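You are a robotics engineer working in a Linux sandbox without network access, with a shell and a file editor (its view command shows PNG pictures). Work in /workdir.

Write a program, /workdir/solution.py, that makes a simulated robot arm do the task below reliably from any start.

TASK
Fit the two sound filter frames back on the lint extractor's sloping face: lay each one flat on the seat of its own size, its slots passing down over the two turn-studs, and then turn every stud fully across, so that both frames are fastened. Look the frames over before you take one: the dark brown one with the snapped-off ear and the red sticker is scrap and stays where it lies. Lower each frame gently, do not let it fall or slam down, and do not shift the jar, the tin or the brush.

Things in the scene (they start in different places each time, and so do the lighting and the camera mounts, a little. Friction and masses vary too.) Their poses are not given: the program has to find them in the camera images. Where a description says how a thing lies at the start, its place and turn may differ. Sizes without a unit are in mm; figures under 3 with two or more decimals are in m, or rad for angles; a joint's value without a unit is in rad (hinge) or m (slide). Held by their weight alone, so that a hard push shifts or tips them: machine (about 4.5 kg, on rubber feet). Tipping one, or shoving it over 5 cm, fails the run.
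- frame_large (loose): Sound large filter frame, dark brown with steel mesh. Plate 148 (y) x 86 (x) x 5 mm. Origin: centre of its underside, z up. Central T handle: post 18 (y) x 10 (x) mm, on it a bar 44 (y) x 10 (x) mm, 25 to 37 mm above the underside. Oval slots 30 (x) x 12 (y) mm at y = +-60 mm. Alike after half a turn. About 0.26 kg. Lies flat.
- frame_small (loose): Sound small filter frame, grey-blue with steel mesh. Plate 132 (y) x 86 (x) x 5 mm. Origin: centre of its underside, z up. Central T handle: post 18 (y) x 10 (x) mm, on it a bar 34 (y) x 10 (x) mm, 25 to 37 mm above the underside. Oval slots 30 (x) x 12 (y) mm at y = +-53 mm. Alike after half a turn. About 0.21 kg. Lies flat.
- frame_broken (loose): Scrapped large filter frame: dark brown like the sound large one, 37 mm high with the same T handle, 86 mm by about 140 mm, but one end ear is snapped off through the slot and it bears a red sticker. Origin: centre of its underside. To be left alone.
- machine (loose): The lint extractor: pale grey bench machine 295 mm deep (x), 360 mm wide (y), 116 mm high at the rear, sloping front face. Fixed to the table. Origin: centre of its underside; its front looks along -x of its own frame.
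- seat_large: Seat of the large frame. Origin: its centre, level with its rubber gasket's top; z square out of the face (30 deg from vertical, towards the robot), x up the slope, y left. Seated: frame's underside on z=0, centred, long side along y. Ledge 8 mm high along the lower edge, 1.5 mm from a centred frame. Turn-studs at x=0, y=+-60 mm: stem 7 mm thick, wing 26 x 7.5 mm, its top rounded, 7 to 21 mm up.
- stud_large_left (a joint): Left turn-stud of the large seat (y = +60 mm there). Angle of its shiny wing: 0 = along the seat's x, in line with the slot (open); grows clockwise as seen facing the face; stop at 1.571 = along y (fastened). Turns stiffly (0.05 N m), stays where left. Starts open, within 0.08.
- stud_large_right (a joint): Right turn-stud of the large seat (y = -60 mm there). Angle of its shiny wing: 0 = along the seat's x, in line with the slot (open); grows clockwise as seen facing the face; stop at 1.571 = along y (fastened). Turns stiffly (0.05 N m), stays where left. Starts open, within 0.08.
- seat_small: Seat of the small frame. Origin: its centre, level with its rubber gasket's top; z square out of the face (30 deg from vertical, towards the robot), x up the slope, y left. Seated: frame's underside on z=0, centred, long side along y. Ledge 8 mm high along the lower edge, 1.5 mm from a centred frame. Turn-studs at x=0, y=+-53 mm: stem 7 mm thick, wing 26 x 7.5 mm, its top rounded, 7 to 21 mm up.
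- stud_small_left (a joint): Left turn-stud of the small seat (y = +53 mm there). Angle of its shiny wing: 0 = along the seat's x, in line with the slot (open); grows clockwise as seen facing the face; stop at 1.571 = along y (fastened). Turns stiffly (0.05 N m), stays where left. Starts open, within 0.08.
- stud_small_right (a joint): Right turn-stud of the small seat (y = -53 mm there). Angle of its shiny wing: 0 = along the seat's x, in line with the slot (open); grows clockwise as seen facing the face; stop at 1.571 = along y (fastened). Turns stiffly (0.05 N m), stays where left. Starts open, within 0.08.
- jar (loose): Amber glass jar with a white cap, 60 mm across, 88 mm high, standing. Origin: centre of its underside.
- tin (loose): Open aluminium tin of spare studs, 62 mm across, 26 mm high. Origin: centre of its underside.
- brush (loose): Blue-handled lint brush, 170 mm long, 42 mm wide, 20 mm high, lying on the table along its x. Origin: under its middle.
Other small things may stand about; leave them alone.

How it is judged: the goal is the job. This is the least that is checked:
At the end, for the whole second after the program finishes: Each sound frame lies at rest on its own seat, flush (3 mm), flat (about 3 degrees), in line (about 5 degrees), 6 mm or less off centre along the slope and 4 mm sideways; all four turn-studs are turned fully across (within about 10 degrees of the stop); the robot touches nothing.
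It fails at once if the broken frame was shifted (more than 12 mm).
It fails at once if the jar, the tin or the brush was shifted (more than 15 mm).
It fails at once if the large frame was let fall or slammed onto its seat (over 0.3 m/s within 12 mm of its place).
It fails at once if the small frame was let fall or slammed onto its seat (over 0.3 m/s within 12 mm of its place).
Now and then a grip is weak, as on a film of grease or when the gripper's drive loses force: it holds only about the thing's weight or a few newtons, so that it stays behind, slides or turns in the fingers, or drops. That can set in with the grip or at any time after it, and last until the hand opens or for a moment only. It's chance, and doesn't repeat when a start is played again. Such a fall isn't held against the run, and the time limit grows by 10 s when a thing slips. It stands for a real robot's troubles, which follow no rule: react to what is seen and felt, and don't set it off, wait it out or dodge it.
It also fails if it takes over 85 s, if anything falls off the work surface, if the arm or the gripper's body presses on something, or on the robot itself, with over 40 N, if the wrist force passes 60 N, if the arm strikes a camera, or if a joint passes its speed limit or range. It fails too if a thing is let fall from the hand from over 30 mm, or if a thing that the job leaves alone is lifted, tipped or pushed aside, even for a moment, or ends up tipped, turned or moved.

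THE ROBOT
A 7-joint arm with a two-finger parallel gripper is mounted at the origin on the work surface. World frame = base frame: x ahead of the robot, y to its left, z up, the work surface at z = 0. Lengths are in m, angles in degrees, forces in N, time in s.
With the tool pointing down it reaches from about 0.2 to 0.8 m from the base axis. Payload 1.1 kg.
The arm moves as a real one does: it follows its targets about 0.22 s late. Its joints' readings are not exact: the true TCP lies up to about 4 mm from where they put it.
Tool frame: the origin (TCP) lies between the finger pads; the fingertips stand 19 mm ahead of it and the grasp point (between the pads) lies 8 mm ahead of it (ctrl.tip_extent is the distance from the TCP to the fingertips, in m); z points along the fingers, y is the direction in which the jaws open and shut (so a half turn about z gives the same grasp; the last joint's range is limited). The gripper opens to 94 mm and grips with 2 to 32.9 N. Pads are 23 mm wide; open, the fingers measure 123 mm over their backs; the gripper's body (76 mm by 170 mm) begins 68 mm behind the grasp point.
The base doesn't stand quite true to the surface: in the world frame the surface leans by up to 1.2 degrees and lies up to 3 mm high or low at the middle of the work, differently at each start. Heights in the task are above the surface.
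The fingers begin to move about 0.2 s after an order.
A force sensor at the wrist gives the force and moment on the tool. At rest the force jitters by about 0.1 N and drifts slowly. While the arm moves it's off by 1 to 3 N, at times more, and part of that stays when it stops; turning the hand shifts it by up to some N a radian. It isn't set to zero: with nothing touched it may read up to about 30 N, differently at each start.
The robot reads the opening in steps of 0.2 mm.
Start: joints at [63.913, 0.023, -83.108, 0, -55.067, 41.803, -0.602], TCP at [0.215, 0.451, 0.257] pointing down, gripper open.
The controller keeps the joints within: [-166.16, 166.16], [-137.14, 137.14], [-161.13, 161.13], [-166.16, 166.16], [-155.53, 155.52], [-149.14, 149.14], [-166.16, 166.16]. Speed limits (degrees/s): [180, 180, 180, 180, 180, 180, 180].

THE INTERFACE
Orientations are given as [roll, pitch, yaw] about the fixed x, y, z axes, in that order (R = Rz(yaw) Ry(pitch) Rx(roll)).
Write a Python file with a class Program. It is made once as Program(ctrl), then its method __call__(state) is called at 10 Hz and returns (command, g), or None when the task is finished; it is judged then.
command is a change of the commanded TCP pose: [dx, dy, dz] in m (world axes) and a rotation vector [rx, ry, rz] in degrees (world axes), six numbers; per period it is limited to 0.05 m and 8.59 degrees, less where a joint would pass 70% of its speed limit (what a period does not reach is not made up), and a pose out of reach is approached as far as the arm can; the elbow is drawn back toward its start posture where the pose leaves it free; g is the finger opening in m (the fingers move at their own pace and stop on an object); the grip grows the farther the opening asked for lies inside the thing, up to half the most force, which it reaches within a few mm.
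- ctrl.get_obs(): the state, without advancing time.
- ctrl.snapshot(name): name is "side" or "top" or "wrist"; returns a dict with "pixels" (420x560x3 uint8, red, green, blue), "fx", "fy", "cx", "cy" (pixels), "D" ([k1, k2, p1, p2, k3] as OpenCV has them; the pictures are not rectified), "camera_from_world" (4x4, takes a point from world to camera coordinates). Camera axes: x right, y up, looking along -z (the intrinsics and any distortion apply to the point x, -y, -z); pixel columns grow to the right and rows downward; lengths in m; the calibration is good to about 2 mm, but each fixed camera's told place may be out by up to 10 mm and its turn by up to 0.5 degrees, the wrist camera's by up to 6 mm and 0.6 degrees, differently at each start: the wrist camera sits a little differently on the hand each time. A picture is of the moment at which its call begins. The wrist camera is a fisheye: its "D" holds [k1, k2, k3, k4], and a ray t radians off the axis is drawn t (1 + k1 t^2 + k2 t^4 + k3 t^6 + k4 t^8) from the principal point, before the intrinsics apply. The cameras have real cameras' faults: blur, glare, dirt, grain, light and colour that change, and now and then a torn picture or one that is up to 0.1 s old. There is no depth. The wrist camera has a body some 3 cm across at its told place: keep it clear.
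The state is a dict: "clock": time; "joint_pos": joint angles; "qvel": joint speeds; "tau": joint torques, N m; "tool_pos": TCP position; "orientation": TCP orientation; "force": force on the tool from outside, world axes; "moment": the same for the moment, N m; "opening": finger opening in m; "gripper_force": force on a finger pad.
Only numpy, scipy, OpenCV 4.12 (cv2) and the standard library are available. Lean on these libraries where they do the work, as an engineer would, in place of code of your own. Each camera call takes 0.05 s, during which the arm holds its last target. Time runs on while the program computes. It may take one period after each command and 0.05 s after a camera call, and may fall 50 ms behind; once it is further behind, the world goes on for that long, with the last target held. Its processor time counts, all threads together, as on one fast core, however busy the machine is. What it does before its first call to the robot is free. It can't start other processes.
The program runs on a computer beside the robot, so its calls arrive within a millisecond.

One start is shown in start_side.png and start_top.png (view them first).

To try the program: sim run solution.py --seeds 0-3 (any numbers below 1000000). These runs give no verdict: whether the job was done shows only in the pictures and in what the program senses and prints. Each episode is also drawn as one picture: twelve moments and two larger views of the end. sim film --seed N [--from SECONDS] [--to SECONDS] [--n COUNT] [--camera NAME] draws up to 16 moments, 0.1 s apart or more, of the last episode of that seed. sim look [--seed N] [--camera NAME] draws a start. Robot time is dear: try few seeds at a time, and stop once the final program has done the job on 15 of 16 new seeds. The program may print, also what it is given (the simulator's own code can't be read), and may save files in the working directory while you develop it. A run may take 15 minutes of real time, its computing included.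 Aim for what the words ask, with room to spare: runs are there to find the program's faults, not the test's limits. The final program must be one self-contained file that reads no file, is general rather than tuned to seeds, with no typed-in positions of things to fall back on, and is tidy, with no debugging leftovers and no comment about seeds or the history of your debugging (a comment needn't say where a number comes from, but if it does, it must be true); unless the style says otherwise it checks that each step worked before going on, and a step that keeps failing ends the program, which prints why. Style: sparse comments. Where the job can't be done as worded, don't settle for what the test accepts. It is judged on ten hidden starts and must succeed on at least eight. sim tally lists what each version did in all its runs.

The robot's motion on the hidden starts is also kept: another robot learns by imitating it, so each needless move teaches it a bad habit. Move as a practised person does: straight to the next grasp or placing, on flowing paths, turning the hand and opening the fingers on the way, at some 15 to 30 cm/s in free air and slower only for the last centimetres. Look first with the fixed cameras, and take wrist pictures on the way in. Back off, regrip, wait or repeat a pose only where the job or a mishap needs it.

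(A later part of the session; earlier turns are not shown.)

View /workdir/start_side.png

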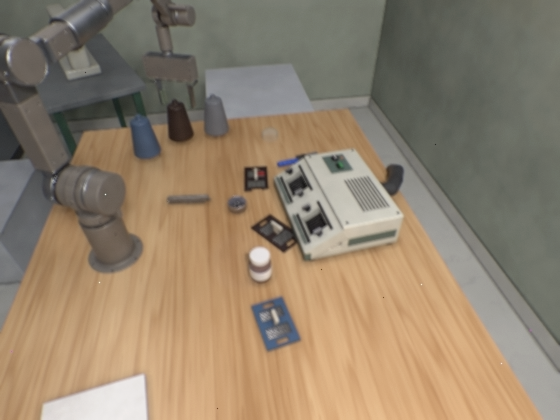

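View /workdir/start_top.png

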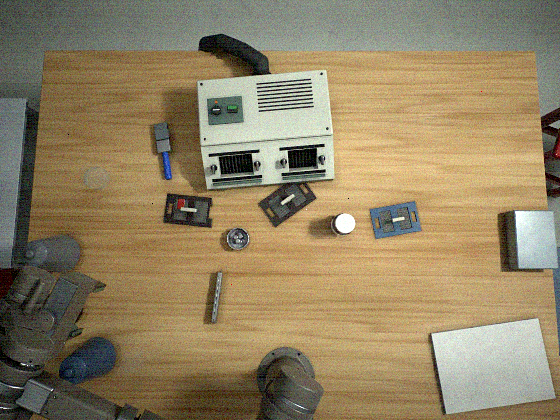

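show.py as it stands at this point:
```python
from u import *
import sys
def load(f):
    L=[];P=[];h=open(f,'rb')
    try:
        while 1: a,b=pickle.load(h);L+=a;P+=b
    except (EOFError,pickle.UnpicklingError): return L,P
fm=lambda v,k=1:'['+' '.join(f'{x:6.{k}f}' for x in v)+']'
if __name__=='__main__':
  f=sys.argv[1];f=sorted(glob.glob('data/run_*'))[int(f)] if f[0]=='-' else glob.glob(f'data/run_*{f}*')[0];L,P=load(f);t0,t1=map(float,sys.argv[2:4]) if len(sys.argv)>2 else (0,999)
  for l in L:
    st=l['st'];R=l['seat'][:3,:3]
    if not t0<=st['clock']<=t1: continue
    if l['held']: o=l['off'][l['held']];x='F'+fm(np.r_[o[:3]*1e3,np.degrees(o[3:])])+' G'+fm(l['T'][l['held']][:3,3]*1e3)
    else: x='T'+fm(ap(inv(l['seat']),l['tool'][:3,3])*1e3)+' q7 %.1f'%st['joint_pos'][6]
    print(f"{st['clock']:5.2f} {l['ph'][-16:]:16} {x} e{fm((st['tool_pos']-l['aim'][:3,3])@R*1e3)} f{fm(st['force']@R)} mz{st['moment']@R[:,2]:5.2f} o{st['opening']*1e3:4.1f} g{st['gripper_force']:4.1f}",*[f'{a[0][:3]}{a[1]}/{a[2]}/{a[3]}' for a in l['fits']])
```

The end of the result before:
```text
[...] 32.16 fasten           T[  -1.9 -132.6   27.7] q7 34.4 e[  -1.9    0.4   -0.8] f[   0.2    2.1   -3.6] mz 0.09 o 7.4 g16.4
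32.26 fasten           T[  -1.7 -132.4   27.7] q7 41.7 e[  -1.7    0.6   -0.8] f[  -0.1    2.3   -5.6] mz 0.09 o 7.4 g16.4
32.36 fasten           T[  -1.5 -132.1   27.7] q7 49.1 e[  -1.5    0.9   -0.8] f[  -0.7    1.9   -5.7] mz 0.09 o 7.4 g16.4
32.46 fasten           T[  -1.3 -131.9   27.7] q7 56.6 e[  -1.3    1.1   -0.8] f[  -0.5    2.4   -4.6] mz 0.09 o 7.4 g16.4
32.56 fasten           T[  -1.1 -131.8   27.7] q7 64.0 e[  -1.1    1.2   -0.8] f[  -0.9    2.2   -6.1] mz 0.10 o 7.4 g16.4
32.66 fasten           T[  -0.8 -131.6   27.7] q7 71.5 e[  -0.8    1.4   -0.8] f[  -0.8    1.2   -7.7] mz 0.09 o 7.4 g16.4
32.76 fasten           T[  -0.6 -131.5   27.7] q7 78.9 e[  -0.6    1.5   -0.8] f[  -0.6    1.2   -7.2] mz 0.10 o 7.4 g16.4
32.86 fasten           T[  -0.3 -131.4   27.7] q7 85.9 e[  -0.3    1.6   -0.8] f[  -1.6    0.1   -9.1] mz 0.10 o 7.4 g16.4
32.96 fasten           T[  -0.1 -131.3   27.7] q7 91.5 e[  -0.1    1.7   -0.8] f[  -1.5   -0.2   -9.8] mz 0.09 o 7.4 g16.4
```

```bash
cd /workdir; cat > idf.py <<'E'
from show import *
from scipy.optimize import least_squares
import part_vision as V
def simulate(tc,c,p,q0,ts,I0):
    # c: command (mm at the tool) issued at tc
    Kp,Ki,Kd,F,tau,delay,b=p;dt=.004;t=np.arange(tc[0],ts[-1]+dt,dt)
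    u=np.interp(t-delay,np.c_[tc,tc+.1-1e-6].ravel(),np.c_[np.r_[c[0],c[:-1]],c].ravel())
    d=q=q0;I=I0;Q=[];T=[]
    for x in u:
        v=(x-d)/tau;d+=v*dt;e=d-q;I+=Ki*e*dt;f=Kp*e+I+Kd*v
        w=np.sign(f)*max(abs(f)-F,0)/(Kd+b);q+=w*dt;Q.append(q);T.append(f-Kd*w)
    return np.interp(ts,t,Q),np.interp(ts,t,T)
if __name__=='__main__':
  data=[]
  for f,t0,t1 in ((-2,6.,8.7),(-1,6.,9.5),(-1,14.,17.)):
    L,P=load(sorted(glob.glob('data/run_*'))[f]);C=V.tool_pose(L[0]['st']);C[:3,3]+=[.0003,.0004,.0008];rows=[]
    for k,l in enumerate(L[:-1]):
        if l['r']:C=V.moved(C,np.r_[l['r'][0][:3],np.radians(l['r'][0][3:])])
        if t0-1<l['st']['clock']<t1:rows.append((l['st']['clock'],L[k+1]['st']['clock']-.1,C,V.tool_pose(l['st']),l['st']))
    az=lambda T:np.arctan2(*(T[:3,3]-.28*T[:3,2])[[1,0]])*450
    data.append([np.array(x) for x in zip(*[(r[0],r[1],az(r[2]),r[4]['joint_pos'][0]*np.pi/180*450,r[4]['tau'][0],az(r[3])) for r in rows])])
    print((data[-1][3]-data[-1][5]).round(1))
  def res(p):
    R=[]
    for ts,tc,c,q,tau,a in data:
        Q,T=simulate(tc,c,p,a[0],ts,tau[0]);m=(ts>ts[0]+1);w=1/(.3+.03*abs(np.gradient(a,ts)));R+=[((Q-a)*w)[m],((T-tau)*w/8)[m]]
    return np.concatenate(R)
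  s=least_squares(res,[2,25,.3,8.5,.1,.06,.02],bounds=(0,[50,500,10,15,.3,.2,1]),x_scale=[1,10,.1,1,.02,.02,.01],loss='soft_l1');print(s.x,np.std(s.fun))
  for ts,tc,c,q,tau,a in data:
    Q,T=simulate(tc,c,s.x,a[0],ts,tau[0]);print((Q-a)[-18:].round(1),T[-18:].round(0),tau[-18:].round(0),sep='\n')
  np.save('data/servo.npy',s.x)
E
python3 idf.py
```

```text
[ -5.3  -5.3  -5.3  -4.5  -3.8  -2.8  -1.1  -0.2   0.8   2.1   2.7   3.2   3.5   3.5   3.4   1.7   0.1  -2.2  -5.8  -7.8  -9.3 -10.5 -10.9 -11.  -11.  -10.9
 -10.9 -10.8 -10.7 -10.7 -10.6 -10.5]
[ -5.2  -5.2  -5.2  -5.2  -4.4  -3.7  -2.7  -1.   -0.1   0.9   2.3   2.8   3.3   3.7   3.7   3.6   2.    0.4  -1.9  -5.6  -7.5  -9.1 -10.4 -10.8 -10.9 -11.
 -10.9 -10.9 -10.8 -10.8 -10.7 -10.6 -10.6 -10.5 -10.3 -10.1 -10.  -10.  -10. ]
[-7.2 -7.2 -7.2 -7.1 -7.2 -7.2 -7.2 -7.2 -7.3 -7.3 -6.5 -5.4 -3.2  1.2  4.4  8.  12.2 13.6 14.3 14.4 14.3 14.1 14.  13.8 13.6 13.5 13.5 13.5 13.4 13.3 13.1
 13.  13.1 13.  13. ]
[ 2.929  11.2748  0.3559  8.9571  0.133   0.0879  0.0401] 0.5918935555392996
[-0.2  0.1  0.  -0.5 -0.   0.1  0.1  0.3  0.1  0.   0.   0.1  0.1  0.2  0.3  0.3  0.4  0.3]
[-18. -16. -18. -18. -15. -14. -12. -10.  -9.  -9.  -7.  -6.  -4.  -1.   1.   5.   7.   9.]
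[-16. -13. -17. -15. -10. -10.  -8.  -8.  -8.  -9.  -8.  -7.  -6.  -2.   0.   4.   8.   9.]
[-0.1  0.1  0.   0.   0.   0.   0.1  0.1  0.2  0.3  0.3  0.4  0.2 -0.  -0.   0.1  0.3  0.3]
[-12. -10.  -9.  -9.  -8.  -6.  -5.  -3.  -1.   2.   5.   9.   9.   9.   9.   9.   9.   8.]
[-8. -8. -8. -9. -9. -8. -8. -6. -3.  0.  4.  9.  9.  9.  8.  8.  7.  6.]
[0.8 0.7 0.8 0.7 0.7 1.5 1.9 1.7 0.9 0.6 0.3 0.  0.3 0.4 0.4 0.5 0.4 0.4]
[ 10.   9.   4.  -1.  -9. -10. -10. -10.  -9.  -9.  -9.  -9.  -9.  -9.  -9.  -9.  -9.  -9.]
[  7.   7.   2.  -3. -11. -10.  -9.  -8.  -9.  -9. -10. -10.  -9.  -9.  -9.  -9.  -9.  -9.]
```

```bash
cd /workdir; cat > tune.py <<'E'
import numpy as np
np.set_printoptions(precision=1,suppress=True,linewidth=200)
Kp,Ki,Kd,F,tau,delay,b=np.load('data/servo.npy')
LAG=((0.1,0.2,0.3,0.4,0.5,0.7),(1.0,0.73,0.28,0.135,0.04,0.0))
def run(aim,K,start,F=F,clip=9):
    dt=.005;d=q=0;I=0;sent=[];c=0;U=[0]*int(delay/dt);ref=[];E=[];cs=[]
    for k,a in enumerate(aim):
        t=k*.1;pend=sum(np.interp(t-s,*LAG)*x for s,x in sent[-8:]);stray=q+pend-c
        n=a-(np.clip(K*stray,-clip,clip) if k>=start else 0);sent.append((t,n-c));
        da=np.diff(np.r_[0,aim[:k]]);E.append(q-(aim[k-1] if k else 0)+sum(np.interp(t-i*.1,*LAG)*x for i,x in enumerate(da)))
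        for j in range(20):
            U.append(c+(n-c)*(j+1)/20);x=U.pop(0);v=(x-d)/tau;d+=v*dt;e=d-q;I+=Ki*e*dt;f=Kp*e+I+Kd*v;q+=np.sign(f)*max(abs(f)-F,0)/(Kd+b)*dt
        c=n
    return np.array(E)
for r in (-1,-2.5,-5,-12,2.5):
    v=np.r_[np.ones(10)*150,np.ones(4)*r*3,np.ones(22)*r];aim=np.cumsum(np.convolve(v,np.ones(4)/4)[:len(v)])*.1
    print('r',r)
    for K in (0,.4,.55,.7,1):print(K,run(aim,K,14)[13:])
E
python3 tune.py
```

```text
r -1
0 [1.1 0.7 0.4 0.4 0.4 0.4 0.5 0.6 0.7 0.8 0.9 1.  1.1 1.2 1.3 1.4 1.5 1.6 1.4 1.1 0.7 0.4 0.1]
0.4 [ 1.1  0.7  0.4  0.3  0.2  0.2  0.3  0.4  0.5  0.6  0.7  0.8  0.9  1.   1.1  1.2  1.3  0.9  0.4 -0.  -0.2 -0.3 -0.3]
0.55 [ 1.1  0.7  0.4  0.3  0.2  0.2  0.2  0.4  0.5  0.6  0.7  0.8  0.9  1.   1.1  1.2  1.   0.5 -0.  -0.4 -0.5 -0.5 -0.4]
0.7 [ 1.1  0.7  0.4  0.2  0.1  0.1  0.2  0.3  0.4  0.5  0.6  0.7  0.8  0.9  1.   1.1  0.6  0.  -0.5 -0.7 -0.7 -0.7 -0.6]
1 [ 1.1  0.7  0.4  0.1 -0.  -0.   0.1  0.2  0.3  0.4  0.5  0.6  0.7  0.8  0.9  0.5 -0.3 -1.  -1.3 -1.3 -1.2 -1.1 -1. ]
r -2.5
0 [ 1.1  0.7  0.3  0.4  0.4  0.7  1.   1.3  1.6  1.8  2.1  2.3  2.2  1.7  1.1  0.6  0.2  0.  -0.1 -0.1 -0.1 -0.1 -0.1]
0.4 [ 1.1  0.7  0.3  0.3  0.2  0.5  0.8  1.2  1.4  1.7  1.9  1.9  1.2  0.5 -0.1 -0.4 -0.5 -0.5 -0.4 -0.2 -0.1 -0.1 -0. ]
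0.55 [ 1.1  0.7  0.3  0.2  0.2  0.5  0.8  1.1  1.4  1.6  1.9  1.6  0.8  0.  -0.5 -0.7 -0.7 -0.6 -0.4 -0.3 -0.1 -0.   0. ]
0.7 [ 1.1  0.7  0.3  0.2  0.1  0.4  0.7  1.1  1.3  1.6  1.8  1.3  0.4 -0.4 -0.9 -1.  -0.9 -0.7 -0.5 -0.3 -0.1 -0.   0. ]
1 [ 1.1  0.7  0.3  0.1  0.   0.3  0.6  0.9  1.2  1.5  1.4  0.6 -0.5 -1.3 -1.7 -1.6 -1.3 -1.1 -0.8 -0.6 -0.3 -0.1  0.2]
r -5
0 [ 1.1  0.6  0.3  0.3  0.8  1.6  2.3  2.9  3.1  2.6  1.8  1.1  0.5  0.1 -0.1 -0.2 -0.2 -0.2 -0.2 -0.1 -0.1 -0.1 -0.1]
0.4 [ 1.1  0.6  0.3  0.3  0.7  1.5  2.2  2.8  2.5  1.6  0.6 -0.2 -0.5 -0.6 -0.6 -0.5 -0.3 -0.2 -0.1 -0.  -0.  -0.  -0. ]
0.55 [ 1.1  0.6  0.3  0.2  0.7  1.5  2.2  2.7  2.3  1.2  0.1 -0.6 -0.9 -0.9 -0.8 -0.5 -0.3 -0.2 -0.1 -0.   0.   0.   0. ]
0.7 [ 1.1  0.6  0.3  0.2  0.7  1.4  2.2  2.6  2.   0.7 -0.4 -1.1 -1.3 -1.2 -0.9 -0.6 -0.3 -0.2 -0.   0.   0.   0.   0. ]
1 [ 1.1  0.6  0.3  0.2  0.6  1.4  2.1  2.4  1.4 -0.2 -1.4 -1.9 -1.9 -1.6 -1.2 -0.7 -0.4 -0.1  0.   0.1  0.1  0.1  0.1]
r -12
0 [ 0.9  0.5  0.1  1.3  3.3  3.9  3.4  2.4  1.4  0.6  0.1 -0.2 -0.3 -0.4 -0.3 -0.3 -0.2 -0.2 -0.2 -0.1 -0.1 -0.1 -0.1]
0.4 [ 0.9  0.5  0.1  1.3  3.3  3.7  2.7  1.3  0.1 -0.6 -0.8 -0.8 -0.7 -0.5 -0.3 -0.2 -0.1 -0.1 -0.  -0.  -0.1 -0.1 -0.1]
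0.55 [ 0.9  0.5  0.1  1.3  3.2  3.6  2.4  0.9 -0.3 -1.  -1.2 -1.1 -0.8 -0.5 -0.3 -0.2 -0.1 -0.  -0.  -0.  -0.  -0.  -0.1]
0.7 [ 0.9  0.5  0.1  1.3  3.2  3.5  2.1  0.4 -0.8 -1.4 -1.5 -1.3 -1.  -0.6 -0.3 -0.1 -0.   0.   0.   0.  -0.  -0.  -0. ]
1 [ 0.9  0.5  0.1  1.3  3.2  3.3  1.6 -0.4 -1.8 -2.3 -2.2 -1.8 -1.2 -0.7 -0.3 -0.1  0.1  0.1  0.1  0.1  0.1  0.   0. ]
r 2.5
0 [ 1.2  0.8  0.5  0.5  0.4  0.4  0.3  0.2  0.1  0.   0.  -0.  -0.   0.   0.   0.   0.   0.   0.   0.   0.   0.   0. ]
0.4 [ 1.2  0.8  0.5  0.4  0.3  0.2  0.1  0.  -0.  -0.1 -0.1 -0.  -0.  -0.   0.   0.   0.   0.   0.   0.   0.   0.   0. ]
0.55 [ 1.2  0.8  0.5  0.3  0.2  0.1  0.  -0.1 -0.1 -0.1 -0.1 -0.1 -0.  -0.   0.   0.   0.   0.   0.   0.   0.   0.   0. ]
0.7 [ 1.2  0.8  0.5  0.3  0.1  0.1 -0.1 -0.1 -0.2 -0.2 -0.1 -0.1 -0.  -0.   0.   0.   0.   0.   0.   0.   0.   0.   0. ]
1 [ 1.2  0.8  0.5  0.2 -0.  -0.1 -0.2 -0.3 -0.3 -0.2 -0.2 -0.1 -0.1 -0.   0.   0.   0.   0.   0.   0.   0.   0.  -0. ]
```

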